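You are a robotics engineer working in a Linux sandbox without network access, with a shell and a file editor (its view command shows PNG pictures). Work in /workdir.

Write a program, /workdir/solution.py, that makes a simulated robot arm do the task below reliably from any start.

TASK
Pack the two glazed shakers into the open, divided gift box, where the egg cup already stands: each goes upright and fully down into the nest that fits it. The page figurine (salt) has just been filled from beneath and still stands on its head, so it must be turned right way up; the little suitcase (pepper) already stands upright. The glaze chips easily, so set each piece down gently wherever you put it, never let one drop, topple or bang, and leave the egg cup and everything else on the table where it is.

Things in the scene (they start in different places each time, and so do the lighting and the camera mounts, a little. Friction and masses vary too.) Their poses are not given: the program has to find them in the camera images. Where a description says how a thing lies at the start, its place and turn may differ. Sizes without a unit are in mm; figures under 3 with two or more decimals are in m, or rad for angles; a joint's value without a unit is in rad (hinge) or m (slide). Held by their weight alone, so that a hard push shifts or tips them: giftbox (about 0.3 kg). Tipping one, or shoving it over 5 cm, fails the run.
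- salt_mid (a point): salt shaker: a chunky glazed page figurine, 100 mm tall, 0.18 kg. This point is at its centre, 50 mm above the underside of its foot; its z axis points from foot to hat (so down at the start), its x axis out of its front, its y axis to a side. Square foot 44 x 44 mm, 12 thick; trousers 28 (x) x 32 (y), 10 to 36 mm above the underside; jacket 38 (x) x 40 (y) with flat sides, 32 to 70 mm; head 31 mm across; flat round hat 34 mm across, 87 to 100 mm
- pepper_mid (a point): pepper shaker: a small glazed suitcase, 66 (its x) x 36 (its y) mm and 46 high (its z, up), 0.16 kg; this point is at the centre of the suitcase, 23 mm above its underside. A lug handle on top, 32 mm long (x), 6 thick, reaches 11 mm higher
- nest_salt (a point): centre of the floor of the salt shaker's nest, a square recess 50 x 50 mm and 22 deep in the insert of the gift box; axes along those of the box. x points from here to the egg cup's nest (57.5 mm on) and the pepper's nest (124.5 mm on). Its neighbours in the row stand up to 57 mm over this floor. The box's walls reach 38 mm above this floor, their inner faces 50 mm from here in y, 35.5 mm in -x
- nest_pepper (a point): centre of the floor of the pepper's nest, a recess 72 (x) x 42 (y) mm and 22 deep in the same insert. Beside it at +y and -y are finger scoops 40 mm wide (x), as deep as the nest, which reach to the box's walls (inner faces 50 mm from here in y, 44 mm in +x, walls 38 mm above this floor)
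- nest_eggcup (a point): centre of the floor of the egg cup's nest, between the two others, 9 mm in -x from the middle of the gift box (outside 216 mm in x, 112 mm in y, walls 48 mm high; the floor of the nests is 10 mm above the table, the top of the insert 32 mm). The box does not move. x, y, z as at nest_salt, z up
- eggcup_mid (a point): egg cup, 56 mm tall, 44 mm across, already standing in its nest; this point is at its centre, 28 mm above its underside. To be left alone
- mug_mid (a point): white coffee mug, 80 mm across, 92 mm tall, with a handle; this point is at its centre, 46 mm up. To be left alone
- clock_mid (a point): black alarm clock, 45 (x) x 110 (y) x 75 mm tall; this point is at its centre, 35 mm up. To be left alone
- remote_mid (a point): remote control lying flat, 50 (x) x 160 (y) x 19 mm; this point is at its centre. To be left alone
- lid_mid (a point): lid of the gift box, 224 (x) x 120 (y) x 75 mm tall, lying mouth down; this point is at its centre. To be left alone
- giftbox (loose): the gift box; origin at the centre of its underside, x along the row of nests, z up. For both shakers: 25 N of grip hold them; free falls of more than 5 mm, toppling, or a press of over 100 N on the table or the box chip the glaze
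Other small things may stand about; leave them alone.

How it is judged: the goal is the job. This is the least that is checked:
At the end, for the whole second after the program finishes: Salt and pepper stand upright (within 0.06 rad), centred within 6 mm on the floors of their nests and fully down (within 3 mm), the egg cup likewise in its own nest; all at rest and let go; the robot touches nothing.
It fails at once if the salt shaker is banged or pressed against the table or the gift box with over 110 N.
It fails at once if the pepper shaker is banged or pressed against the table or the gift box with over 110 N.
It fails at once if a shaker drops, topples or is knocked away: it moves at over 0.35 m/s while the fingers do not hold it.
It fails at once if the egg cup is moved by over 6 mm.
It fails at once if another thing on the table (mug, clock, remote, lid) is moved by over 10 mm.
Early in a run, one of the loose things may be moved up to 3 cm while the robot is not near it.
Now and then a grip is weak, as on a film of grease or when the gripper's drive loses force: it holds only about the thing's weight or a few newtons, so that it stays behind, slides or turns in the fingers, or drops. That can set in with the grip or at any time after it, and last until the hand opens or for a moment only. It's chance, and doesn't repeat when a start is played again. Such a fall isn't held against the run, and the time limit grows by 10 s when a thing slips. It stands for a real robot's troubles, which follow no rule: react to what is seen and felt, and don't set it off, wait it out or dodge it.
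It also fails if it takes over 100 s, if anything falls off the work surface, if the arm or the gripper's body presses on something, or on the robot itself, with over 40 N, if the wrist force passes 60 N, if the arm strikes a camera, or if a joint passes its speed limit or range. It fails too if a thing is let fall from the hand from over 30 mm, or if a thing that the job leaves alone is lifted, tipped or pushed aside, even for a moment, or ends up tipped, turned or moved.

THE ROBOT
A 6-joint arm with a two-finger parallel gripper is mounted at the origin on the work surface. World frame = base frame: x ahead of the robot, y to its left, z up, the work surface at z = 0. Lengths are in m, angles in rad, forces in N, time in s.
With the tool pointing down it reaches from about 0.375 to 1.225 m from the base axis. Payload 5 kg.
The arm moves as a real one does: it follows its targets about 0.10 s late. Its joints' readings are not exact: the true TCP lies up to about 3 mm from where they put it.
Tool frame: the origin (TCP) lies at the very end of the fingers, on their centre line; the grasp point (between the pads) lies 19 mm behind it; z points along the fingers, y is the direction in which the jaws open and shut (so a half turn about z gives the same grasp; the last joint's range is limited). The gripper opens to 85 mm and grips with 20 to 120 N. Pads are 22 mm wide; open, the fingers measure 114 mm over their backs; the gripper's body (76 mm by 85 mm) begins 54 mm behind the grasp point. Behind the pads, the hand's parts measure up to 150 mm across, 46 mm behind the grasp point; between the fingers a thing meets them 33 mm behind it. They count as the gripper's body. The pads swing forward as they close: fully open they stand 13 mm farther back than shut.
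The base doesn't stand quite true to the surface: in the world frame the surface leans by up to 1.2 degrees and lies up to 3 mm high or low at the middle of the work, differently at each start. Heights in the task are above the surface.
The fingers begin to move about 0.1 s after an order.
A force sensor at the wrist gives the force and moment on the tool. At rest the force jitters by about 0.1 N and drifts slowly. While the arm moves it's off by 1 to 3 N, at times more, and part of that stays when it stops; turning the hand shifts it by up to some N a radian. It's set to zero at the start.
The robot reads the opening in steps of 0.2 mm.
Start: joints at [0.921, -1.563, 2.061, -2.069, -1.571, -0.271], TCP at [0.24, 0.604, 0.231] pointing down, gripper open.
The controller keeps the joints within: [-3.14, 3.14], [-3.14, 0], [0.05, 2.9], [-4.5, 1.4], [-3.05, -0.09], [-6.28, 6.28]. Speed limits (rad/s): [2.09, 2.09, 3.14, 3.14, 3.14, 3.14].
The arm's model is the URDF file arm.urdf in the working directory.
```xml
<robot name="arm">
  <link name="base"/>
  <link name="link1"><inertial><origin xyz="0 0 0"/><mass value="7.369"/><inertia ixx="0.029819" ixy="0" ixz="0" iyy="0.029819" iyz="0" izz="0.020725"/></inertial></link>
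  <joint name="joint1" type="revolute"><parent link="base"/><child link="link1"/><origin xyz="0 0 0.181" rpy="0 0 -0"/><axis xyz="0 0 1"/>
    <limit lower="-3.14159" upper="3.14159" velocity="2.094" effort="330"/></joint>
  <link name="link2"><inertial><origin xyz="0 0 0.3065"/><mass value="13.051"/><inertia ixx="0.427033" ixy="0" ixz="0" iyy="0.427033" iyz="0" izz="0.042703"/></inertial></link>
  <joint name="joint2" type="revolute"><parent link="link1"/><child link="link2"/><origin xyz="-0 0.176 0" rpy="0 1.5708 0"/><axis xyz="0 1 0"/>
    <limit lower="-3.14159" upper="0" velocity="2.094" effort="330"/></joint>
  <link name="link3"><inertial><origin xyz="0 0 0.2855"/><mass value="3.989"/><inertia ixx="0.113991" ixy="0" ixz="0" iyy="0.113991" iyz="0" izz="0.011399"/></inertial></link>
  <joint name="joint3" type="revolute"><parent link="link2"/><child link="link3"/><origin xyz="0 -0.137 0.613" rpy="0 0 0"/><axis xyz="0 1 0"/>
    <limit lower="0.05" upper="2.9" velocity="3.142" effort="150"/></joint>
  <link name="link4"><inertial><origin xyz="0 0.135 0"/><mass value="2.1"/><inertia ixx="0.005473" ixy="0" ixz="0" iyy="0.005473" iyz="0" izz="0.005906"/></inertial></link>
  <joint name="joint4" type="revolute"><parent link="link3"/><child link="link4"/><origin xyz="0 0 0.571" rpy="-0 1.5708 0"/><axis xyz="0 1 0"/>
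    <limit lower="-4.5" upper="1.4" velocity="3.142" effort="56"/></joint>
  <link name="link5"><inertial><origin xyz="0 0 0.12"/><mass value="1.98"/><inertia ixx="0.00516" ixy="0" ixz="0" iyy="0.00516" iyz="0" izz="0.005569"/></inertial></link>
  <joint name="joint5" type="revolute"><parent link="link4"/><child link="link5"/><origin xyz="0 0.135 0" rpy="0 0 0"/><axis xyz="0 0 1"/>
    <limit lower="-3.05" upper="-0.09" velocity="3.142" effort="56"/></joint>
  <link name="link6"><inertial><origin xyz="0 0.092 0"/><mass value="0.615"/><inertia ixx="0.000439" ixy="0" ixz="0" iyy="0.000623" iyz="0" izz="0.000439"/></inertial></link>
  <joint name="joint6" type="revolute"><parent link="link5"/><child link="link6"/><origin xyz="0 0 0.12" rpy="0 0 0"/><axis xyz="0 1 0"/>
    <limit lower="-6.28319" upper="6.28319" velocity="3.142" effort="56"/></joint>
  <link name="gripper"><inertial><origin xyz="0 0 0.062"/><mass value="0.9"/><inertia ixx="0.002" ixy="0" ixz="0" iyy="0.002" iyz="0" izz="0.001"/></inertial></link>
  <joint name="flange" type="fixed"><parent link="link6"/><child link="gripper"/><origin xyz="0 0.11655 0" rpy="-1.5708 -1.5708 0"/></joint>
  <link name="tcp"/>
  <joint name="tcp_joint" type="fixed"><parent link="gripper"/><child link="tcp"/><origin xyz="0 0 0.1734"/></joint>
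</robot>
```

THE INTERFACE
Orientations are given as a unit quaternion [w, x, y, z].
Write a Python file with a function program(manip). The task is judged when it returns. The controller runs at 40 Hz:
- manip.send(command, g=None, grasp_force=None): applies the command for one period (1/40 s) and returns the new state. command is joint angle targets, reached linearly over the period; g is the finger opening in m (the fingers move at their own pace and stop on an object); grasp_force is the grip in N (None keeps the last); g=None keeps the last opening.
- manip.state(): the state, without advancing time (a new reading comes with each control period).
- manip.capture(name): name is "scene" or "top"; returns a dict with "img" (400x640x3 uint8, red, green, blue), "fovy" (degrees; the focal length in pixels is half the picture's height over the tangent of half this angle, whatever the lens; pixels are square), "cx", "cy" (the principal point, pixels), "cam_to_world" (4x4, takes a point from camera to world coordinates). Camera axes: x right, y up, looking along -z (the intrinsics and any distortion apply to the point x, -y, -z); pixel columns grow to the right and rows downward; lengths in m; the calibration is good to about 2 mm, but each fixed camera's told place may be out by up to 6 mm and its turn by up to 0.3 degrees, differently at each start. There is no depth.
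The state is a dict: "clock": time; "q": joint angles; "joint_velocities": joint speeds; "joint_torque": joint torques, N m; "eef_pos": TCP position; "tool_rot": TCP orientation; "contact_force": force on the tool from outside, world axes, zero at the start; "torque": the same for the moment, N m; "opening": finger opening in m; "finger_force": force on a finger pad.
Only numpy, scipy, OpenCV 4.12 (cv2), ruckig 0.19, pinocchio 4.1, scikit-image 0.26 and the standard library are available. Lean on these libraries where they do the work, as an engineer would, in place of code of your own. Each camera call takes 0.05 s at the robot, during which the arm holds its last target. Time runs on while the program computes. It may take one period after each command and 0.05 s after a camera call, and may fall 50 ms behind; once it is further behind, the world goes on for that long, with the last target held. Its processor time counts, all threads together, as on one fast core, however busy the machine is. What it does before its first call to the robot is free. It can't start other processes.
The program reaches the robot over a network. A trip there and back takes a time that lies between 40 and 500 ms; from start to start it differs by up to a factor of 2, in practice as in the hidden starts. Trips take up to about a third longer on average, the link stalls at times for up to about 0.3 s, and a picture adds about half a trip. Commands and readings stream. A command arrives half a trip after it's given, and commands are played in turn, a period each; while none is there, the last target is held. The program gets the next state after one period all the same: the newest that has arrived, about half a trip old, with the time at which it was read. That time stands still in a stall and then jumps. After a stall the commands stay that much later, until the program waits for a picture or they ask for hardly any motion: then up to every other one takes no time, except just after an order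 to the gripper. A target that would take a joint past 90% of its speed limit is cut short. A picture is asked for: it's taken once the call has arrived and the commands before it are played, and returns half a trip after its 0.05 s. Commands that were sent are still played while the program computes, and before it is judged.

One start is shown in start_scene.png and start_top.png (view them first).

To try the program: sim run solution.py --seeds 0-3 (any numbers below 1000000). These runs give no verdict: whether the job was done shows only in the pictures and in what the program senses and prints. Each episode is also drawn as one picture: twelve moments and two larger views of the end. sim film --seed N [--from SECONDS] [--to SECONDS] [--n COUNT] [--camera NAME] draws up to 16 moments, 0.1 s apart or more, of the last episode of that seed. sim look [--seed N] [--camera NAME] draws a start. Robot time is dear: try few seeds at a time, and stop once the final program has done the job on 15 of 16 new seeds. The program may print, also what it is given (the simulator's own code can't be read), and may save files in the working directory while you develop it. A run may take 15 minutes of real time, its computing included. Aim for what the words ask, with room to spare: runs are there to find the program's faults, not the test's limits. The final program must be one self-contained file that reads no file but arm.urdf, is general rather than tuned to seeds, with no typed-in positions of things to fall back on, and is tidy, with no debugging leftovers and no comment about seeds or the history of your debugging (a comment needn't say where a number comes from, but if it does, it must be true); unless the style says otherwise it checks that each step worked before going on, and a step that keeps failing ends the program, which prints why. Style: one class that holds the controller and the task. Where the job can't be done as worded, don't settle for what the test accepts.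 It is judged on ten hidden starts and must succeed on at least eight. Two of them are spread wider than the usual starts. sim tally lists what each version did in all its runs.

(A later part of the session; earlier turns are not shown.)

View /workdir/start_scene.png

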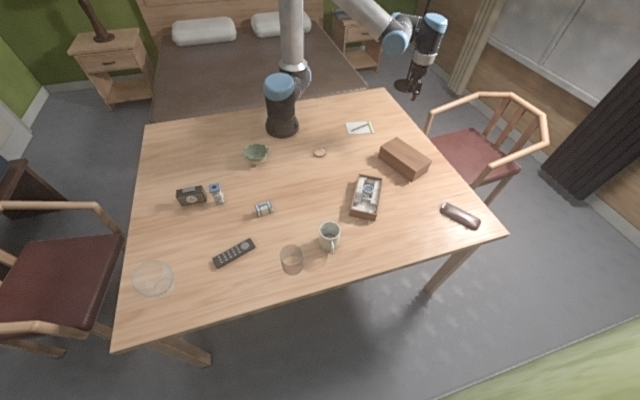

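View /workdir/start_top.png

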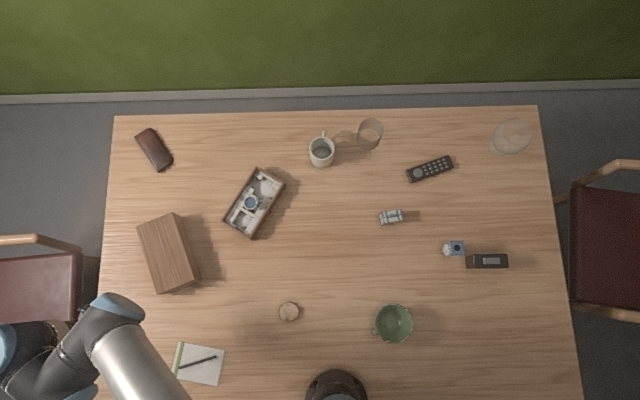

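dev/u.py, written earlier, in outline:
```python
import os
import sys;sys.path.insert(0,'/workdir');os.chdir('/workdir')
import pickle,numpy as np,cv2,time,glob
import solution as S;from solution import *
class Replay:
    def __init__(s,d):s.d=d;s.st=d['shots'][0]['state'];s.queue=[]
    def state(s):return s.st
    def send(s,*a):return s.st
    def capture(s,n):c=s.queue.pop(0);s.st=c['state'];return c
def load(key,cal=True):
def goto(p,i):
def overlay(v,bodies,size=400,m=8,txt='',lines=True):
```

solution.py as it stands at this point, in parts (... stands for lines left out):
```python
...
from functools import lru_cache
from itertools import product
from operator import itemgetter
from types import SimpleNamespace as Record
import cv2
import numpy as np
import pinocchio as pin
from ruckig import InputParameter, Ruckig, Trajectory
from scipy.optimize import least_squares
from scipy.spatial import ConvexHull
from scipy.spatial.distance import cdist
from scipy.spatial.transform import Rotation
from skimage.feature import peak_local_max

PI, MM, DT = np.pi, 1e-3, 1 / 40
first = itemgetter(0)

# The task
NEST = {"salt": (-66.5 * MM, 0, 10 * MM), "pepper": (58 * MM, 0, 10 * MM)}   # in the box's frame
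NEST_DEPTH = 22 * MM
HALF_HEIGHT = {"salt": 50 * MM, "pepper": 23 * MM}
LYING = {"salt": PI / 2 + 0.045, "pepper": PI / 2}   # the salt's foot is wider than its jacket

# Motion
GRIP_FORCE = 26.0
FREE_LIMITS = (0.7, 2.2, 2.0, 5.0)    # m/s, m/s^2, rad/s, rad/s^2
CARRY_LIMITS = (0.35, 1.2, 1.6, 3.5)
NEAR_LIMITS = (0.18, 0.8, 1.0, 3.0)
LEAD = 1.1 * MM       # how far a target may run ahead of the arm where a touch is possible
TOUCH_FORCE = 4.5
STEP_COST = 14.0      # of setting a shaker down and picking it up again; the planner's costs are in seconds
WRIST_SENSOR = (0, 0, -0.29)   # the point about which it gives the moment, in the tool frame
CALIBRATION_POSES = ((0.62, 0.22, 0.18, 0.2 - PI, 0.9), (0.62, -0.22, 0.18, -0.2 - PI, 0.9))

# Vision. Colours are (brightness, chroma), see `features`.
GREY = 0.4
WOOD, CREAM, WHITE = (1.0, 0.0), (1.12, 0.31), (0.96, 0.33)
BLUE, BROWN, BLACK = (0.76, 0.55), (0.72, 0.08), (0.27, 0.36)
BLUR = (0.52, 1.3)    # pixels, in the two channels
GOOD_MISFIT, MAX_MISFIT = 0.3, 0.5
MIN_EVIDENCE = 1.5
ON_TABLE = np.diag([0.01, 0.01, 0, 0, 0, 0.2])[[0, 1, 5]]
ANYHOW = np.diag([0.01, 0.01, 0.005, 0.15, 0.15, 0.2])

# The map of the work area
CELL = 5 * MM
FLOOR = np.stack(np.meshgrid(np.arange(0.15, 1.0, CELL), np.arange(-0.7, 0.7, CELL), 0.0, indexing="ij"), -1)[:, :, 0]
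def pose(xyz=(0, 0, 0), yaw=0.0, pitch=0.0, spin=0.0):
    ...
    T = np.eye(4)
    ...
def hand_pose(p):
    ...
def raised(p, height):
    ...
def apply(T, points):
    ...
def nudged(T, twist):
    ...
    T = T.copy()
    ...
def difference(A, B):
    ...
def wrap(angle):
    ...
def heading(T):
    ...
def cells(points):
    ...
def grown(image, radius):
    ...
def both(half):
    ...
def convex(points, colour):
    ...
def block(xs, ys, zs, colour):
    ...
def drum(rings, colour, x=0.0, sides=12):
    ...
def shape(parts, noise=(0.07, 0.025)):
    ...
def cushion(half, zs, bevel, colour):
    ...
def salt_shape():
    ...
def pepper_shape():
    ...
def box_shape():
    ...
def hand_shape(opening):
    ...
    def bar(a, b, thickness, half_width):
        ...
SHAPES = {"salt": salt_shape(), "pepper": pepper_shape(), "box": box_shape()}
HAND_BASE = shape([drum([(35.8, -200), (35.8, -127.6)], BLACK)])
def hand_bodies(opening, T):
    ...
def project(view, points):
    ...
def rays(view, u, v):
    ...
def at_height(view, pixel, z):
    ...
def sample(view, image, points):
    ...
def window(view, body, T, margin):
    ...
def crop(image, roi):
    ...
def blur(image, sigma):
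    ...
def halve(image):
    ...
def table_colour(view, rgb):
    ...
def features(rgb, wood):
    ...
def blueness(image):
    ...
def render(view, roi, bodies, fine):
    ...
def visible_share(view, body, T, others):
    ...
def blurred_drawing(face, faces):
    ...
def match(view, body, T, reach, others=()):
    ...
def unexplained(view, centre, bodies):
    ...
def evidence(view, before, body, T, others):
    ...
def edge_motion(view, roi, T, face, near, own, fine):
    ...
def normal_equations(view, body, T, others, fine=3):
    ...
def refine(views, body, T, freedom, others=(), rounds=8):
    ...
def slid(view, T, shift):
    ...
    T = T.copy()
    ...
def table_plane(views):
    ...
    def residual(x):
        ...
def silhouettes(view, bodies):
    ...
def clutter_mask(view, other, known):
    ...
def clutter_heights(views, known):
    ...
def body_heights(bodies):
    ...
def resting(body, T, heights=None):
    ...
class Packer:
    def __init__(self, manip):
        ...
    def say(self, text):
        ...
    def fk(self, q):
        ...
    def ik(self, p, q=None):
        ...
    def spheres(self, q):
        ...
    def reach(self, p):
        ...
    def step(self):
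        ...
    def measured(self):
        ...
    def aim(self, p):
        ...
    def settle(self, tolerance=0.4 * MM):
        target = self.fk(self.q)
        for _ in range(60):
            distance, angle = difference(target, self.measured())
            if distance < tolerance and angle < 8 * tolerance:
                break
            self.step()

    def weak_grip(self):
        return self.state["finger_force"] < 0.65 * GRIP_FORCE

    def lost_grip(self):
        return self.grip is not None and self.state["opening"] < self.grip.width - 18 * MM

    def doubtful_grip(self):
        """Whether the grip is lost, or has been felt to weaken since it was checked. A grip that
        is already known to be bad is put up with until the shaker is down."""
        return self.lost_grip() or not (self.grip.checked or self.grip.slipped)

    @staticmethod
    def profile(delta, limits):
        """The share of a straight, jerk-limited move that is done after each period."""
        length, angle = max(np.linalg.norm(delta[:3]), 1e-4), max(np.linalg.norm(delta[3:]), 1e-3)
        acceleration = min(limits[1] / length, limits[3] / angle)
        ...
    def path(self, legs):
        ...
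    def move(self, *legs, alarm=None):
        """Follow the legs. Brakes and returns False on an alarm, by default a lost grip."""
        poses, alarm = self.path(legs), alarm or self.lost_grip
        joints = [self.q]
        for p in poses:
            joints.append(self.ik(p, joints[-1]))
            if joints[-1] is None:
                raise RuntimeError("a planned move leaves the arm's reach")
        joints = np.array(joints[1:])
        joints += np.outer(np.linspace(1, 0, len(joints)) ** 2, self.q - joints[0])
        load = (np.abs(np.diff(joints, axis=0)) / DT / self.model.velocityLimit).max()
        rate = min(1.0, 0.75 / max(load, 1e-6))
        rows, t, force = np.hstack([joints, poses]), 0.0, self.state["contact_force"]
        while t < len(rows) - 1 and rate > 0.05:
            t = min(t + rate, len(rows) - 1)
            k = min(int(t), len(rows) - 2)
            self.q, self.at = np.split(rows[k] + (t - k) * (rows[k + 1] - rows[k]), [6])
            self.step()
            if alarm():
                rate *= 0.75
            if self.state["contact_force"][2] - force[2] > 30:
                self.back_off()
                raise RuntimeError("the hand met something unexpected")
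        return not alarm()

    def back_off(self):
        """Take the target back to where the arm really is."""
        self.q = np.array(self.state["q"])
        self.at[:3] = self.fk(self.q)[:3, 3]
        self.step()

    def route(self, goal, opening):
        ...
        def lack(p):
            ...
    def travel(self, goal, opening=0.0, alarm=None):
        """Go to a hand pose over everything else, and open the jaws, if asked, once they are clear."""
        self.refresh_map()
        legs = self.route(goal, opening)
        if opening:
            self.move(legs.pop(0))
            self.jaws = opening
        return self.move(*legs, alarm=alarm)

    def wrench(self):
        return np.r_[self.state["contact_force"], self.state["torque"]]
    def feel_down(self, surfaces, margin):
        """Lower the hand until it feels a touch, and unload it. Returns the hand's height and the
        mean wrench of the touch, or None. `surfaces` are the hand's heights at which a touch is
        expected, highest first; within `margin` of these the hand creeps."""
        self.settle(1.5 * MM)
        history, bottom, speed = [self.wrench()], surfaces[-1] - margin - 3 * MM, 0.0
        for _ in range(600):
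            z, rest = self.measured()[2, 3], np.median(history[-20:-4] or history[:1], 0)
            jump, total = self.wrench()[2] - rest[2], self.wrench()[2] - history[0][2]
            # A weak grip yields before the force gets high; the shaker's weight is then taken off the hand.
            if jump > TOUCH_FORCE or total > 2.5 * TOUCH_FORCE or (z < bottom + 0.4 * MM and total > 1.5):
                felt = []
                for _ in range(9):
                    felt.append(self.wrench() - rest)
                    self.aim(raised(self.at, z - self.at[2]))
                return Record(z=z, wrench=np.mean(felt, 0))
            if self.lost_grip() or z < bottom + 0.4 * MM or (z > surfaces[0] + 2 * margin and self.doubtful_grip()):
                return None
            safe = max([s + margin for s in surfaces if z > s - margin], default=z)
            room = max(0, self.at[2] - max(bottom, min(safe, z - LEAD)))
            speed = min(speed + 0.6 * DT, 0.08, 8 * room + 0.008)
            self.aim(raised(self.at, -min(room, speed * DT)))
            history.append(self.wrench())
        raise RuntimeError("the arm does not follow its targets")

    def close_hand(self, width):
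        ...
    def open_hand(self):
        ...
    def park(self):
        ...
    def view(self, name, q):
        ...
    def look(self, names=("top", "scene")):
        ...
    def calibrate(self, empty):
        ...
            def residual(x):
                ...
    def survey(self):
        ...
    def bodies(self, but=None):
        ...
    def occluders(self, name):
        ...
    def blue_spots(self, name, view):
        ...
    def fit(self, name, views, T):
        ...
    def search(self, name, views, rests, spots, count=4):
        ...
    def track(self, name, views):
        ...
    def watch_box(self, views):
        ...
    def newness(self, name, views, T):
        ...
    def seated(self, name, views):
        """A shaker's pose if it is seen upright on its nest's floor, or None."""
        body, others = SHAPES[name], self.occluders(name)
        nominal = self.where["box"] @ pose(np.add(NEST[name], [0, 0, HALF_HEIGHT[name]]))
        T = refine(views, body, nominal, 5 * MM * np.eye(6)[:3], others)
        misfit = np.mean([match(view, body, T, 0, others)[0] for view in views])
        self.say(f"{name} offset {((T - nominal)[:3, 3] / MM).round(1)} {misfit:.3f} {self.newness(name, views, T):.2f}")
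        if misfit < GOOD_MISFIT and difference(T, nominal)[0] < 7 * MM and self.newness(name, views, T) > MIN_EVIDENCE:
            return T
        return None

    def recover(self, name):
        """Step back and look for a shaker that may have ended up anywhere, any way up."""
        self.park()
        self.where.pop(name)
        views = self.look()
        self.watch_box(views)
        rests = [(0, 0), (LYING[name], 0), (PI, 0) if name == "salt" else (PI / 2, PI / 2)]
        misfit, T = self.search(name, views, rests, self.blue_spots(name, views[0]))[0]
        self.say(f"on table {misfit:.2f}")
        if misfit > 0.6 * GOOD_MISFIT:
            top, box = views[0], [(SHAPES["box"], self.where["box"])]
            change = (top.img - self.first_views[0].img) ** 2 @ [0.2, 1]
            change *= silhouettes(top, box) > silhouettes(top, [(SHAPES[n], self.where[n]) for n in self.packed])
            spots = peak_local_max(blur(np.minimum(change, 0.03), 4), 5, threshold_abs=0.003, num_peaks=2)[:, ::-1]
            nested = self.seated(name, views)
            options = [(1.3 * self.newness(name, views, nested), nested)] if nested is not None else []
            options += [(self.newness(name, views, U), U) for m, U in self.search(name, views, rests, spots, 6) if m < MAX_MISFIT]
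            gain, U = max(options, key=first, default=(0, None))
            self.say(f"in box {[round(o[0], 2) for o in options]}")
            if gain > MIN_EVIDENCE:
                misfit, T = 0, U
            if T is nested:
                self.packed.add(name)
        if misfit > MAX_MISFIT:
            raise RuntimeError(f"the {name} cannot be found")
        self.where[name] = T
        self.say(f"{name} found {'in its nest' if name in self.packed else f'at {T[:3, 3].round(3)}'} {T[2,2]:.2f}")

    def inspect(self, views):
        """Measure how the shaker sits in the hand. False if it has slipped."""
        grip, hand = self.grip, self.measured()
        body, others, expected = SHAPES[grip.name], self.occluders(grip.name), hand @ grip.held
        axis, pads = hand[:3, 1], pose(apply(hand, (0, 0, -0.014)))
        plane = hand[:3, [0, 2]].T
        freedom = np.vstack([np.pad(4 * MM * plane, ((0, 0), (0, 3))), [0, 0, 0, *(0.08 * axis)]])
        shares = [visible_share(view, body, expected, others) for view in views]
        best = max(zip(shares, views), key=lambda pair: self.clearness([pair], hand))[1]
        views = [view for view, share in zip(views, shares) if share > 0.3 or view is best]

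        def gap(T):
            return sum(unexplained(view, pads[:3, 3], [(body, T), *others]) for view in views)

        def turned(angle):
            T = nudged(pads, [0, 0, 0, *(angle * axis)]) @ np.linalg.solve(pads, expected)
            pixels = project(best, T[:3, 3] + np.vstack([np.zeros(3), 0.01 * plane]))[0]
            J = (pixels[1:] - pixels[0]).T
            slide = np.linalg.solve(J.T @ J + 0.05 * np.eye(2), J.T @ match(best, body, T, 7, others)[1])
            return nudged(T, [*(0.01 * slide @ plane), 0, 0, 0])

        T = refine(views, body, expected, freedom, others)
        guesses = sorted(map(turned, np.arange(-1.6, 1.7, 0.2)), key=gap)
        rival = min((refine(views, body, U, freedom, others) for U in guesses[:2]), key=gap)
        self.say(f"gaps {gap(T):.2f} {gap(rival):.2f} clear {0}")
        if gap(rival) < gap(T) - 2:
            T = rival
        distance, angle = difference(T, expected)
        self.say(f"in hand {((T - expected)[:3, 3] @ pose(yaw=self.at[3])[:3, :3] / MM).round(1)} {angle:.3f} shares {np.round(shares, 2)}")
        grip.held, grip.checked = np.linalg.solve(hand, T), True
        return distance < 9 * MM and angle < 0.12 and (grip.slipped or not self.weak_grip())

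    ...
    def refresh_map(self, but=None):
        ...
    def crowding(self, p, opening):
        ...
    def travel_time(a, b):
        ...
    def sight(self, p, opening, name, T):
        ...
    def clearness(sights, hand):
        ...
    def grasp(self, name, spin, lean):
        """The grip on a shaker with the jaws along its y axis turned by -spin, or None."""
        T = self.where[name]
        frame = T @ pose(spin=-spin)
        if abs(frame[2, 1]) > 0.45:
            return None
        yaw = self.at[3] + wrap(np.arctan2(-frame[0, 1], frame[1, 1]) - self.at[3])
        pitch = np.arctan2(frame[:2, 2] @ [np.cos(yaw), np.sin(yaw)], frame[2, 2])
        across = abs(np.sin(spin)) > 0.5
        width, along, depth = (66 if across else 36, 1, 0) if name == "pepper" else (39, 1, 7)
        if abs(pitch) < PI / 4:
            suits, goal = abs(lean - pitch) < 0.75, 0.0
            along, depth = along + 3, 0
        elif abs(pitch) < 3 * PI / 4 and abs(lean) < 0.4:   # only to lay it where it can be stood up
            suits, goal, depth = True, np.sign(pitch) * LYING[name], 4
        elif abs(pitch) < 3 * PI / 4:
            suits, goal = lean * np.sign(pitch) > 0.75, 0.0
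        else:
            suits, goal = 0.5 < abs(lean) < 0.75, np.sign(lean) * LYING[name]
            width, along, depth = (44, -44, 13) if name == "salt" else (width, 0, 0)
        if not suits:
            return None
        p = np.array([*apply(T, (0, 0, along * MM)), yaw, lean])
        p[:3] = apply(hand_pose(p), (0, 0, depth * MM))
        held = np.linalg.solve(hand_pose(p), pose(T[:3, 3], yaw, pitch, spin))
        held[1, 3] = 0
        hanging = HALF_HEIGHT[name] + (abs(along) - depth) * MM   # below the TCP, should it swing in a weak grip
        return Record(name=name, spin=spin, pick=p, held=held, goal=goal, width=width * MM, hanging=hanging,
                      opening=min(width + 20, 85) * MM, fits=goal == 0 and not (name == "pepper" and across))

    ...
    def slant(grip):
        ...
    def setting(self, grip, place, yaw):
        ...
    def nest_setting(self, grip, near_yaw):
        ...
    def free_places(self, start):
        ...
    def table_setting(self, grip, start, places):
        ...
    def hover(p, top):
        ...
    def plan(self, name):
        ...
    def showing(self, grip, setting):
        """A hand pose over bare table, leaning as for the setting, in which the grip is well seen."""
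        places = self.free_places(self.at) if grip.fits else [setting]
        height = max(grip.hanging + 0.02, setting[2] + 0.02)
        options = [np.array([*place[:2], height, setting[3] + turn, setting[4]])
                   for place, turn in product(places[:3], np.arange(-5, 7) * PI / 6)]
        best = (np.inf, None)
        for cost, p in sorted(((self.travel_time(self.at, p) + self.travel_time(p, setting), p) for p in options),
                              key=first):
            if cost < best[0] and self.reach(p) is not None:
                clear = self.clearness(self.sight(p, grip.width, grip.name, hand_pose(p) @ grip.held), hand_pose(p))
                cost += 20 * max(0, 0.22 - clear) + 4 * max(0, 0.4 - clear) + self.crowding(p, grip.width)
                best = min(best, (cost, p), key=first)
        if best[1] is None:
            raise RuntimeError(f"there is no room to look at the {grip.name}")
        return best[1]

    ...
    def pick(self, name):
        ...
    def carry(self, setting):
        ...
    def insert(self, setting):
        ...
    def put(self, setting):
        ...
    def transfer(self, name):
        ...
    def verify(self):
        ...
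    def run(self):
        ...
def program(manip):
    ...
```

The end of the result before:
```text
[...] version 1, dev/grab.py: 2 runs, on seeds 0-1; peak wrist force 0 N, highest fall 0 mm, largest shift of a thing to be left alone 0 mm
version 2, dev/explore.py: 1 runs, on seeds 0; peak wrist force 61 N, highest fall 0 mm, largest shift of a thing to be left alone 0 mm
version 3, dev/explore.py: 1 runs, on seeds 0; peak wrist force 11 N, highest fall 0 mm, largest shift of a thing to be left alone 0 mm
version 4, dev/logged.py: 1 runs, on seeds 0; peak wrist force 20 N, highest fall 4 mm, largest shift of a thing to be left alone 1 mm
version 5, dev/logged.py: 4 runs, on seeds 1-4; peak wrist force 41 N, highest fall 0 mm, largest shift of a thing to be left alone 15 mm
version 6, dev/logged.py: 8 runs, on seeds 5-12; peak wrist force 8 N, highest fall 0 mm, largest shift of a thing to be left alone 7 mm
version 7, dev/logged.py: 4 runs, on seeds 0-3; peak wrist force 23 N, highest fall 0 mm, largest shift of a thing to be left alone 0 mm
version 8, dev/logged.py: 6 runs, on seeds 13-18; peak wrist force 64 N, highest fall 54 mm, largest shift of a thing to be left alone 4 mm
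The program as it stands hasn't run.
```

```bash
cd /workdir && sed -n 850,945p solution.py
```

```bash
cd /workdir && sed -n 1180,1335p solution.py
```

```text
            view.T = self.cameras[view.name].T
        self.table = table_plane(views)
        for view in views:
            view.T = np.linalg.solve(self.table, view.T)
        for name, pitch in (("box", 0), ("salt", PI), ("pepper", 0)):
            misfit, self.where[name] = self.search(name, views, [(pitch, 0)], self.blue_spots(name, views[0]))[0]
            if misfit > MAX_MISFIT:
                raise RuntimeError(f"the {name} cannot be found")
            self.say(f"{name} found at {self.where[name][:3, 3].round(3)} {misfit:.2f}")
        self.clutter = clutter_heights(views, self.bodies())
        self.first_views = views

    def bodies(self, but=None):
        """The known things that are not in the hand."""
        held = self.grip and self.grip.name
        return [(SHAPES[name], T) for name, T in self.where.items() if name not in (but, held)]

    def occluders(self, name):
        return self.bodies(name) + hand_bodies(self.state["opening"], self.measured())

    def blue_spots(self, name, view):
        """Pixels of the work area where something pale or blue of the thing's size stands out."""
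        size = 10 if name == "box" else 4
        image = blueness(view.img) * view.free
        peaks = peak_local_max(blur(image, size) - blur(image, 2.5 * size), 3 * size // 2, threshold_abs=0.03)[:, ::-1]
        spots = []
        for pixel in peaks:
            p = at_height(view, pixel, 0.04)
            taken = any(np.all(np.abs(apply(np.linalg.inv(T), p)[:2]) < body.corners.max(0)[:2] + 5 * MM)
                        for body, T in self.bodies(name))
            if 0.3 < p[0] < 0.95 and abs(p[1]) < 0.65 and not taken:
                spots.append(pixel)
        return spots[:3 if name == "box" else 7]

    def fit(self, name, views, T):
        """Refine a pose. Returns the misfit and the pose."""
        body, others = SHAPES[name], self.occluders(name)
        shares = [visible_share(view, body, T, others) for view in views]
        if max(shares) < 0.35:
            return np.inf, T
        views, shares = zip(*[(view, share) for view, share in zip(views, shares) if share > 0.3])
        on_table = resting(body, T)[2, 3] > T[2, 3] - 4 * MM
        T = refine(views, body, T, ON_TABLE if on_table else ANYHOW, others)
        return np.average([match(view, body, T, 0, others)[0] for view in views], weights=shares), T

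    def search(self, name, views, rests, spots, count=4):
        """Fits of a thing near some of the top camera's pixels, in the (pitch, spin) attitudes
        given, as (misfit, pose) with the best first."""
        body, view, others = SHAPES[name], views[0], self.bodies(name)
        ground, guesses = body_heights(others), []
        for pixel, (pitch, spin) in product(spots, rests):
            upright = abs(np.sin(pitch)) < 0.1
            period = {"salt": PI / 2, "pepper": PI}.get(name, 2 * PI) if upright else 2 * PI
            place = at_height(view, pixel, 0.04)
            near = others if ground[cells(place)] > 0 else []
            trials = []
            for yaw in np.arange(0, period, PI / 12 if upright else PI / 8):
                T = resting(body, pose(place, yaw, pitch, spin), ground if near else None)
                misfit, shift = match(view, body, T, 7, near)
                trials.append((misfit, slid(view, T, shift)))
            guesses.append(min(trials, key=first))
        guesses.sort(key=first)
        fits = [self.fit(name, views, resting(body, T, ground)) for misfit, T in guesses[:count]
                if misfit < guesses[0][0] + 0.15]
        return sorted(fits, key=first) or [(np.inf, np.eye(4))]

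    def track(self, name, views):
        """The misfit and pose of a thing that may have been moved by a few cm."""
        body, T, others = SHAPES[name], self.where[name], self.occluders(name)
        view = max(views, key=lambda view: visible_share(view, body, T, others))
        misfit, shift = match(view, body, T, 12, others)
        if misfit > GOOD_MISFIT or np.abs(shift).max() > 1:
            turned = [nudged(T, [0, 0, 0, 0, 0, turn]) for turn in np.linspace(-0.36, 0.36, 7)]
            (_, shift), T = min(((match(view, body, U, 12, others), U) for U in turned), key=lambda t: t[0][0])
            T = slid(view, T, shift)
        return self.fit(name, views, T)

    def watch_box(self, views):
        """Take a new pose for the box if it has moved, or if it is seen better than before."""
        seen = [visible_share(view, SHAPES["box"], self.where["box"], self.occluders("box")) for view in views]
        if max(seen) < 0.5:
            return
        misfit, T = self.track("box", views)
        if misfit > MAX_MISFIT:
            raise RuntimeError("the box is not where it was")
        distance, angle = difference(T, self.where["box"])
        clarity = np.dot(seen, (2, 1))   # the top camera shows it best
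        self.say(f"box {distance / MM:.1f} {angle:.3f} {misfit:.2f} {np.round(seen, 2)}")
        if distance + 0.07 * angle > 7 * MM - 1.6 * MM * clarity or clarity > self.box_clarity:
            self.where["box"], self.box_clarity = T, clarity

    def newness(self, name, views, T):
        """The evidence for a shaker at T, against the pictures of the empty box."""
        return sum(evidence(view, before, SHAPES[name], T, self.bodies(name))
                   for view, before in zip(views, self.first_views))
```

```text
                best = min(best, (cost, p), key=first)
        if best[1] is None:
            raise RuntimeError(f"there is no room to look at the {grip.name}")
        return best[1]

    # ------------------------------------------------------------ the steps of the task

    def pick(self, name):
        """Take hold of a shaker. Returns where to set it down, or None if it is not held."""
        acceptable = GOOD_MISFIT
        for _ in range(4):
            grip, setting = self.plan(name)
            self.travel(grip.hover, grip.opening)
            misfit, T = self.track(name, self.look())
            if misfit > acceptable:
                self.say(f"the {name} is not seen clearly where it was {misfit:.2f}")
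                self.recover(name)
                if name in self.packed:
                    return None
                acceptable = MAX_MISFIT
                continue
            (distance, angle), self.where[name] = difference(T, self.where[name]), T
            self.say(f"track {distance:.4f} {angle:.3f} {misfit:.2f} pick {grip.pick.round(3)} set {setting.round(3)}")
            update = self.grasp(name, grip.spin, grip.pick[4])
            if update and distance < 8 * MM and angle < 0.2:
                break
            self.say(f"the {name} has moved by {distance / MM:.0f} mm")
        else:
            raise RuntimeError(f"the {name} is never seen in the same place twice")
        grip.pick, grip.held = update.pick, update.held
        self.move((raised(grip.pick, grip.hover[2] - grip.pick[2]), NEAR_LIMITS), (grip.pick, NEAR_LIMITS))
        self.settle(2 * MM)
        if not self.close_hand(grip.width):
            self.say(f"poor grip on the {name}: {self.state['opening'] / MM:.0f} mm, {self.state['finger_force']:.0f} N")
            self.open_hand()
            return None
        self.grip, grip.slipped, grip.checked = grip, False, False
        return setting

    def carry(self, setting):
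        """Bring the shaker near its setting and check the grip. If it has slipped, it goes to the
        table instead, on the face that is nearest down. Returns the setting, or None if it fell."""
        grip = self.grip
        for _ in range(4):
            self.refresh_map()
            if not self.travel(self.showing(grip, setting)):
                return None
            views = self.look()
            if self.lost_grip():
                return None
            if self.inspect(views):
                if grip.fits:
                    self.watch_box(views)
                    return self.nest_setting(grip, setting[3])
                return self.setting(grip, grip.place, setting[3])
            self.say(f"the {grip.name} has slipped in the fingers")
            grip.slipped, grip.fits = True, False
            pitch = self.at[4] - self.slant(grip)
            rests = [0, LYING[grip.name], -LYING[grip.name]] + [PI] * (grip.name == "salt")
            places = self.free_places(self.at)
            for grip.goal in sorted(rests, key=lambda rest: abs(wrap(rest - pitch))):
                setting = self.table_setting(grip, self.at, places)[1]
                if setting is not None:
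                    break
            else:
                raise RuntimeError(f"there is no place to set the {grip.name} down")
        return setting

    def insert(self, setting):
        """Lower the shaker to its nest's floor, stepping aside whenever it meets the rim."""
        for _ in range(4):
            touch = self.feel_down([setting[2] + NEST_DEPTH, setting[2]], 4 * MM)
            if touch is None or abs(touch.z - setting[2] - NEST_DEPTH) > 6 * MM:
                return touch
            # The rim pushes up on the side towards which the shaker is off.
            T = self.measured()
            base = apply(T @ self.grip.held, (0, 0, -HALF_HEIGHT[self.grip.name]))
            force = touch.wrench[:3]
            moment = touch.wrench[3:] + np.cross(apply(T, WRIST_SENSOR) - base, force)
            side = np.array([-moment[1], moment[0], 0]) / max(force[2], 1) @ self.where["box"][:3, :3]
            self.say(f"the {self.grip.name} met the rim at {(side / MM).round()} {(touch.z - setting[2]) / MM:.1f}")
            above = raised(self.at, 3 * MM)
            aside = above - [*(self.where["box"][:3, :3] @ np.clip(side / 8, -2.2 * MM, 2.2 * MM)), 0, 0]
            self.move((above, NEAR_LIMITS))
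            self.move((aside, NEAR_LIMITS))
        return None

    def put(self, setting):
        """Lower the shaker and let go. False, without letting go, unless it lands where it should."""
        grip = self.grip
        margin = 10 * MM if grip.slipped else 4 * MM
        if grip.fits:
            touch = self.travel(raised(setting, NEST_DEPTH + 0.025), alarm=self.doubtful_grip) and self.insert(setting)
        else:
            touch = self.travel(raised(setting, 0.035), alarm=self.doubtful_grip) and self.feel_down([setting[2]], margin)
        self.say(f"touch {touch and (touch.z - setting[2]) / MM}")
        if not touch or touch.z > setting[2] + margin + 2 * MM:
            self.say(f"the {grip.name} does not land where it should")
            return False
        self.settle()
        self.where[grip.name] = nudged(self.measured() @ grip.held, [0, 0, setting[2] - touch.z, 0, 0, 0])
        self.open_hand()
        if grip.fits:
            self.packed.add(grip.name)
        self.say(f"the {grip.name} is {'in its nest' if grip.fits else 'set down on the table'}")
        return True

    def transfer(self, name):
        """Move a shaker one step nearer to its nest."""
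        setting = self.pick(name)
        if setting is None:
            return
        for _ in range(3):
            setting = self.carry(setting)
            if setting is not None and self.put(setting):
                return
            if self.lost_grip():
                self.say(f"the {name} has slipped out of the hand")
                self.grip = None
                self.move((raised(self.at, 0.06), NEAR_LIMITS))
                return self.recover(name)
        raise RuntimeError(f"the {name} cannot be set down")

    def verify(self):
        """Step back, and keep as packed only what is seen to sit in its nest."""
        self.park()
        views = self.look()
        self.watch_box(views)
        for name in NEST:
            if self.seated(name, views) is None:
                self.say(f"the {name} does not sit in its nest")
                self.packed.discard(name)
                self.recover(name)

    def run(self):
        self.survey()
        for _ in range(9):
            self.transfer(next(name for name in NEST if name not in self.packed))
            if len(self.packed) == len(NEST):
                self.verify()
            if len(self.packed) == len(NEST):
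                return self.say("both shakers are packed")
        raise RuntimeError("too many attempts have failed")


def program(manip):
    packer = Packer(manip)
    try:
        packer.run()
    except RuntimeError as reason:
        packer.say(f"stopped: {reason}")
```

```bash
cd /workdir && cp solution.py dev/v8.py && cat > dev/t20.py <<'E'
from u import *
for key in '34237 39882 59992 34122 92161 30736 38914'.split():
    p=load(key);L=p.d['log']
    z=np.array([p.fk(l['q'])[2,3] for l in L]);F=np.array([l['contact_force'] for l in L]);o=np.array([l['opening'] for l in L]);ff=np.array([l['finger_force'] for l in L])
    hi=z>0.1
    print(key,'Fz range high up',F[hi,2].min().round(1),F[hi,2].max().round(1),'max|F|',np.linalg.norm(F,axis=1).max().round(1),'at',L[np.linalg.norm(F,axis=1).argmax()]['clock'])
    g=np.array([l['g']==0 for l in L]);idx=np.flatnonzero(np.diff(np.r_[0,g,0]))
    for a,b in zip(idx[::2],idx[1::2]):print('    grip',round(L[a]['clock'],1),round(L[b-1]['clock'],1),'opening',(o[a+14:b].min()*1000).round(1) if b>a+14 else 0,(o[a+14:b].max()*1000).round(1) if b>a+14 else 0,'ff min',ff[a+14:b].min().round() if b>a+14 else 0)
V=goto(p,0)
for v in V:print(v.name,project(v,np.array([[.55,.15,.03]]))[1]/v.f*1000,'mm/px')
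E
python dev/t20.py
```

```text
34237 Fz range high up -4.5 3.5 max|F| 20.1 at 27.8333
    grip 8.3 13.7 opening 43.5 43.5 ff min 26.0
    grip 18.2 27.9 opening 37.6 37.6 ff min 27.0
    grip 32.9 42.0 opening 35.3 35.7 ff min 11.0
39882 Fz range high up -3.7 3.3 max|F| 19.5 at 14.05
    grip 8.1 14.2 opening 43.5 43.5 ff min 27.0
    grip 18.4 26.4 opening 37.6 37.6 ff min 27.0
    grip 31.0 38.3 opening 35.5 35.5 ff min 27.0
59992 Fz range high up -3.9 3.1 max|F| 26.9 at 26.9
    grip 8.3 13.7 opening 43.5 43.5 ff min 27.0
    grip 18.1 27.0 opening 39.4 39.8 ff min 15.0
    grip 32.2 40.2 opening 35.7 35.7 ff min 26.0
34122 Fz range high up -4.0 3.0 max|F| 22.6 at 14.5417
    grip 8.9 14.6 opening 43.5 43.5 ff min 26.0
    grip 19.1 23.7 opening 0.0 37.8 ff min 0.0
    grip 27.4 31.9 opening 0.0 37.8 ff min 0.0
    grip 35.6 44.7 opening 37.6 37.6 ff min 27.0
    grip 49.4 58.2 opening 35.5 35.5 ff min 27.0
92161 Fz range high up -3.8 5.9 max|F| 23.2 at 38.9
    grip 9.0 14.7 opening 43.5 43.5 ff min 27.0
    grip 19.2 22.9 opening 37.6 37.6 ff min 27.0
    grip 23.1 26.7 opening 0.0 11.3 ff min 0.0
    grip 30.6 39.0 opening 40.0 40.0 ff min 26.0
    grip 43.0 52.0 opening 35.3 35.5 ff min 27.0
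30736 Fz range high up -3.5 3.4 max|F| 56.2 at 37.9583
    grip 7.2 8.3 opening 43.5 43.5 ff min 26.0
    grip 8.4 12.7 opening 0.0 21.0 ff min 0.0
    grip 17.3 26.7 opening 37.6 37.6 ff min 27.0
    grip 31.8 37.3 opening 35.5 35.5 ff min 26.0
    grip 37.7 45.9 opening 35.3 35.3 ff min 26.0
38914 Fz range high up -4.2 3.4 max|F| 23.4 at 54.9
    grip 8.0 11.4 opening 43.5 43.5 ff min 27.0
    grip 11.6 16.0 opening 0.0 17.3 ff min 0.0
    grip 20.1 23.0 opening 37.6 37.6 ff min 26.0
    grip 23.4 28.2 opening 0.0 13.8 ff min 0.0
    grip 42.9 55.0 opening 37.6 37.6 ff min 27.0
    grip 60.3 67.5 opening 35.5 35.5 ff min 26.0
top [3.275] mm/px
scene [4.556] mm/px
```

```bash
cd /workdir && cat > /tmp/ed.py <<'E'
s=open('solution.py').read()
def rep(a,b,n=1):
    global s
    assert s.count(a)==n,(s.count(a),a)
    s=s.replace(a,b)
rep('''HALF_HEIGHT = {"salt": 50 * MM, "pepper": 23 * MM}
''','''HALF_HEIGHT = {"salt": 50 * MM, "pepper": 23 * MM}
LENGTH = {"salt": 100 * MM, "pepper": 66 * MM}
''')
rep('''TOUCH_FORCE = 4.5
''','''TOUCH_FORCE, BUMP_FORCE = 4.5, 15.0
''')
rep("GOOD_MISFIT, MAX_MISFIT = 0.3, 0.5","GOOD_MISFIT, FAIR_MISFIT, MAX_MISFIT = 0.3, 0.37, 0.5")
rep('''    def lost_grip(self):
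        return self.grip is not None and self.state["opening"] < self.grip.width - 18 * MM

    def doubtful_grip(self):
        """Whether the grip is lost, or has been felt to weaken since it was checked. A grip that
        is already known to be bad is put up with until the shaker is down."""
        return self.lost_grip() or not (self.grip.checked or self.grip.slipped)
''','''    def shifted_grip(self):
        """Whether the fingers have slid on to another part of the shaker, or off it."""
        return self.grip is not None and abs(self.state["opening"] - self.grip.pinch) > 2 * MM

    def lost_grip(self):
        return self.grip is not None and self.state["opening"] < self.grip.width - 18 * MM

    def doubtful_grip(self):
        """Whether the grip has shifted, or has been felt to weaken since it was checked. A grip that
        is already known to be weak is put up with until the shaker is down."""
        return self.shifted_grip() or not (self.grip.checked or self.grip.slipped)
''')
rep('''        """Follow the legs. Brakes and returns False on an alarm, by default a lost grip."""
        poses, alarm = self.path(legs), alarm or self.lost_grip
''','''        """Follow the legs. Stops and returns False on a bump or an alarm, by default a shifted grip."""
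        poses, alarm = self.path(legs), alarm or self.shifted_grip
''')
rep('''            if self.state["contact_force"][2] - force[2] > 30:
                self.back_off()
                raise RuntimeError("the hand met something unexpected")
        return not alarm()

    def back_off(self):
        """Take the target back to where the arm really is."""
        self.q = np.array(self.state["q"])
        self.at[:3] = self.fk(self.q)[:3, 3]
        self.step()
''','''            if self.state["contact_force"][2] - force[2] > BUMP_FORCE:
                self.say("the hand has met something unexpected")
                self.back_off()
                return False
        return t == len(rows) - 1 and not alarm()

    def back_off(self):
        """Take the target back to a little above where the hand was last known to be."""
        height = self.measured()[2, 3] + 5 * MM
        while self.at[2] < height:
            self.aim(raised(self.at, 5 * MM))
''')
rep('''        legs = self.route(goal, opening)
        if opening:
            self.move(legs.pop(0))
            self.jaws = opening
        return self.move(*legs, alarm=alarm)
''','''        legs = self.route(goal, opening)
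        if opening and self.move(legs[0]):
            self.jaws, legs = opening, legs[1:]
        arrived = self.move(*legs, alarm=alarm)
        if not arrived and self.grip is None:
            raise RuntimeError("the hand's way is blocked")
        return arrived
''')
rep('''            if self.lost_grip() or z < bottom + 0.4 * MM or (z > surfaces[0] + 2 * margin and self.doubtful_grip()):
                return None
            safe = max([s + margin for s in surfaces if z > s - margin], default=z)
            room = max(0, self.at[2] - max(bottom, min(safe, z - LEAD)))
            speed = min(speed + 0.6 * DT, 0.08, 8 * room + 0.008)
''','''            if self.lost_grip() or z < bottom + 0.4 * MM or (z > surfaces[0] + 2 * margin and self.doubtful_grip()):
                self.back_off()
                return None
            safe = max([s + margin for s in surfaces if z > s - margin and not self.doubtful_grip()], default=z)
            room = max(0, self.at[2] - max(bottom, min(safe, z - LEAD)))
            speed = min(speed + 0.6 * DT, 0.05, 8 * room + 0.008)
''')
rep('''within `margin` of these the hand creeps."""''','''within `margin` of these, or if the grip is in doubt, the hand creeps."""''')
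rep('''            self.say(f"{name} found at {self.where[name][:3, 3].round(3)} {misfit:.2f}")''','''            self.say(f"the {name} is at {self.where[name][:3, 3].round(3)}")''')
rep('''        self.say(f"box {distance / MM:.1f} {angle:.3f} {misfit:.2f} {np.round(seen, 2)}")
''','')
rep('''        self.say(f"{name} offset {((T - nominal)[:3, 3] / MM).round(1)} {misfit:.3f} {self.newness(name, views, T):.2f}")
''','')
rep('''        self.say(f"on table {misfit:.2f}")
''','')
rep('''            options += [(self.newness(name, views, U), U) for m, U in self.search(name, views, rests, spots, 6) if m < MAX_MISFIT]
''','''            fits = self.search(name, views, rests, spots, 6)
            options += [(self.newness(name, views, U), U) for error, U in fits if error < MAX_MISFIT]
''')
rep('''            self.say(f"in box {[round(o[0], 2) for o in options]}")
''','')
rep('''        self.say(f"{name} found {'in its nest' if name in self.packed else f'at {T[:3, 3].round(3)}'} {T[2,2]:.2f}")''',
'''        self.say(f"the {name} is in its nest" if name in self.packed else f"the {name} is at {T[:3, 3].round(3)}")''')
rep('''match(best, body, T, 7, others)[1])''','''match(best, body, T, reach, others)[1])''')
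rep('''        views = [view for view, share in zip(views, shares) if share > 0.3 or view is best]
''','''        views = [view for view, share in zip(views, shares) if share > 0.3 or view is best]
        reach = 14 if grip.hanging == LENGTH[grip.name] else 8
''')
rep('''        self.say(f"gaps {gap(T):.2f} {gap(rival):.2f} clear {0}")
''','')
rep('''        self.say(f"in hand {((T - expected)[:3, 3] @ pose(yaw=self.at[3])[:3, :3] / MM).round(1)} {angle:.3f} shares {np.round(shares, 2)}")
''','')
rep("lean * np.sign(pitch) > 0.75, 0.0","lean * np.sign(pitch) > 0.65, 0.0")
rep('''        """A hand pose over bare table, leaning as for the setting, in which the grip is well seen."""''',
'''        """A hand pose over bare table, on the way to the setting, in which the grip is well seen."""''')
rep('''        options = [np.array([*place[:2], height, setting[3] + turn, setting[4]])
                   for place, turn in product(places[:3], np.arange(-5, 7) * PI / 6)]
''','''        leans = [setting[4]] if abs(setting[4]) > 0.4 else [setting[4], -0.7, 0.7]
        options = [np.array([*place[:2], height, setting[3] + turn, lean])
                   for place, turn, lean in product(places[:3], np.arange(-5, 7) * PI / 6, leans)]
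''')
rep('''                clear = self.clearness(self.sight(p, grip.width, grip.name, hand_pose(p) @ grip.held), hand_pose(p))
                cost += 20 * max(0, 0.22 - clear) + 4 * max(0, 0.4 - clear) + self.crowding(p, grip.width)
''','''                sights = self.sight(p, grip.width, grip.name, hand_pose(p) @ grip.held)
                clear, least = self.clearness(sights, hand_pose(p)), min(map(first, sights))
                cost += 20 * max(0, 0.22 - clear) + 4 * max(0, 0.4 - clear) + 4 * max(0, 0.45 - least)
                cost += self.crowding(p, grip.width)
''')
rep("        acceptable = GOOD_MISFIT\n","        acceptable = FAIR_MISFIT\n")
rep(''' where it was {misfit:.2f}")''',''' where it was")''')
rep('''            self.say(f"track {distance:.4f} {angle:.3f} {misfit:.2f} pick {grip.pick.round(3)} set {setting.round(3)}")
''','')
rep('''        self.move((raised(grip.pick, grip.hover[2] - grip.pick[2]), NEAR_LIMITS), (grip.pick, NEAR_LIMITS))
        self.settle(2 * MM)
        if not self.close_hand(grip.width):
            self.say(f"poor grip on the {name}: {self.state['opening'] / MM:.0f} mm, {self.state['finger_force']:.0f} N")
            self.open_hand()
            return None
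        self.grip, grip.slipped, grip.checked = grip, False, False
''','''        if not self.move((raised(grip.pick, grip.hover[2] - grip.pick[2]), NEAR_LIMITS), (grip.pick, NEAR_LIMITS)):
            return None
        self.settle(2 * MM)
        if not self.close_hand(grip.width):
            self.say(f"the grip on the {name} is poor")
            self.open_hand()
            return None
        self.grip, grip.pinch, grip.slipped, grip.checked = grip, self.state["opening"], False, False
''')
rep('''        for _ in range(4):
            self.refresh_map()
            if not self.travel(self.showing(grip, setting)):
                return None
            views = self.look()
            if self.lost_grip():
                return None
            if self.inspect(views):
''','''        self.refresh_map()
        for _ in range(5):
            if self.shifted_grip():
                self.pause(0.4)
                grip.pinch, grip.hanging = self.state["opening"], LENGTH[grip.name]
            if self.lost_grip():
                return None
            views = self.travel(self.showing(grip, setting)) and self.look()
            if not views or self.shifted_grip():
                continue
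            if self.inspect(views):
''')
rep('''                raise RuntimeError(f"there is no place to set the {grip.name} down")
        return setting
''','''                raise RuntimeError(f"there is no place to set the {grip.name} down")
        return None
''')
rep('''Returns the setting, or None if it fell."""''','''Returns the setting, or None on failure."""''')
rep('''    def weak_grip(self):
''','''    def pause(self, seconds):
        for _ in range(round(seconds / DT)):
            self.step()

    def weak_grip(self):
''')
rep('''met the rim at {(side / MM).round()} {(touch.z - setting[2]) / MM:.1f}")''','''has met the rim of its nest")''')
rep('''            touch = self.travel(raised(setting, NEST_DEPTH + 0.025), alarm=self.doubtful_grip) and self.insert(setting)
        else:
            touch = self.travel(raised(setting, 0.035), alarm=self.doubtful_grip) and self.feel_down([setting[2]], margin)
        self.say(f"touch {touch and (touch.z - setting[2]) / MM}")
''','''            touch = self.travel(raised(setting, NEST_DEPTH + 0.025), alarm=self.doubtful_grip) and self.insert(setting)
        else:
            above = raised(setting, 0.035)
            touch = self.travel(above, alarm=self.doubtful_grip) and self.feel_down([setting[2]], margin)
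''')
rep('''        for _ in range(3):
            setting = self.carry(setting)
            if setting is not None and self.put(setting):
                return
            if self.lost_grip():
''','''        for _ in range(3):
            checked = self.carry(setting)
            if checked is not None and self.put(checked):
                return
            setting = setting if checked is None else checked
            if self.lost_grip():
''')
rep("for _ in range(9):\n            self.transfer","for _ in range(10):\n            self.transfer")
open('solution.py','w').write(s)
E
python /tmp/ed.py && grep -n "setting" solution.py | sed -n 1,60p
```

```text
44:STEP_COST = 14.0      # of setting a shaker down and picking it up again; the planner's costs are in seconds
1097:    def setting(self, grip, place, yaw):
1104:    def nest_setting(self, grip, near_yaw):
1107:        return self.setting(grip, apply(box, NEST[grip.name]), yaw)
1122:    def table_setting(self, grip, start, places):
1126:            p = self.setting(grip, place, start[3] + turn)
1163:                for p in (self.nest_setting(grip, grip.pick[3] + turn) for turn in (-PI / 2, PI / 2)):
1170:                extra, p = self.table_setting(grip, grip.pick, places)
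1177:    def showing(self, grip, setting):
1178:        """A hand pose over bare table, on the way to the setting, in which the grip is well seen."""
1179:        places = self.free_places(self.at) if grip.fits else [setting]
1180:        height = max(grip.hanging + 0.02, setting[2] + 0.02)
1181:        leans = [setting[4]] if abs(setting[4]) > 0.4 else [setting[4], -0.7, 0.7]
1182:        options = [np.array([*place[:2], height, setting[3] + turn, lean])
1185:        for cost, p in sorted(((self.travel_time(self.at, p) + self.travel_time(p, setting), p) for p in options),
1203:            grip, setting = self.plan(name)
1229:        return setting
1231:    def carry(self, setting):
1232:        """Bring the shaker near its setting and check the grip. If it has slipped, it goes to the
1233:        table instead, on the face that is nearest down. Returns the setting, or None on failure."""
1242:            views = self.travel(self.showing(grip, setting)) and self.look()
1248:                    return self.nest_setting(grip, setting[3])
1249:                return self.setting(grip, grip.place, setting[3])
1256:                setting = self.table_setting(grip, self.at, places)[1]
1257:                if setting is not None:
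1263:    def insert(self, setting):
1266:            touch = self.feel_down([setting[2] + NEST_DEPTH, setting[2]], 4 * MM)
1267:            if touch is None or abs(touch.z - setting[2] - NEST_DEPTH) > 6 * MM:
1282:    def put(self, setting):
1287:            touch = self.travel(raised(setting, NEST_DEPTH + 0.025), alarm=self.doubtful_grip) and self.insert(setting)
1289:            above = raised(setting, 0.035)
1290:            touch = self.travel(above, alarm=self.doubtful_grip) and self.feel_down([setting[2]], margin)
1291:        if not touch or touch.z > setting[2] + margin + 2 * MM:
1295:        self.where[grip.name] = nudged(self.measured() @ grip.held, [0, 0, setting[2] - touch.z, 0, 0, 0])
1304:        setting = self.pick(name)
1305:        if setting is None:
1308:            checked = self.carry(setting)
1311:            setting = setting if checked is None else checked
```

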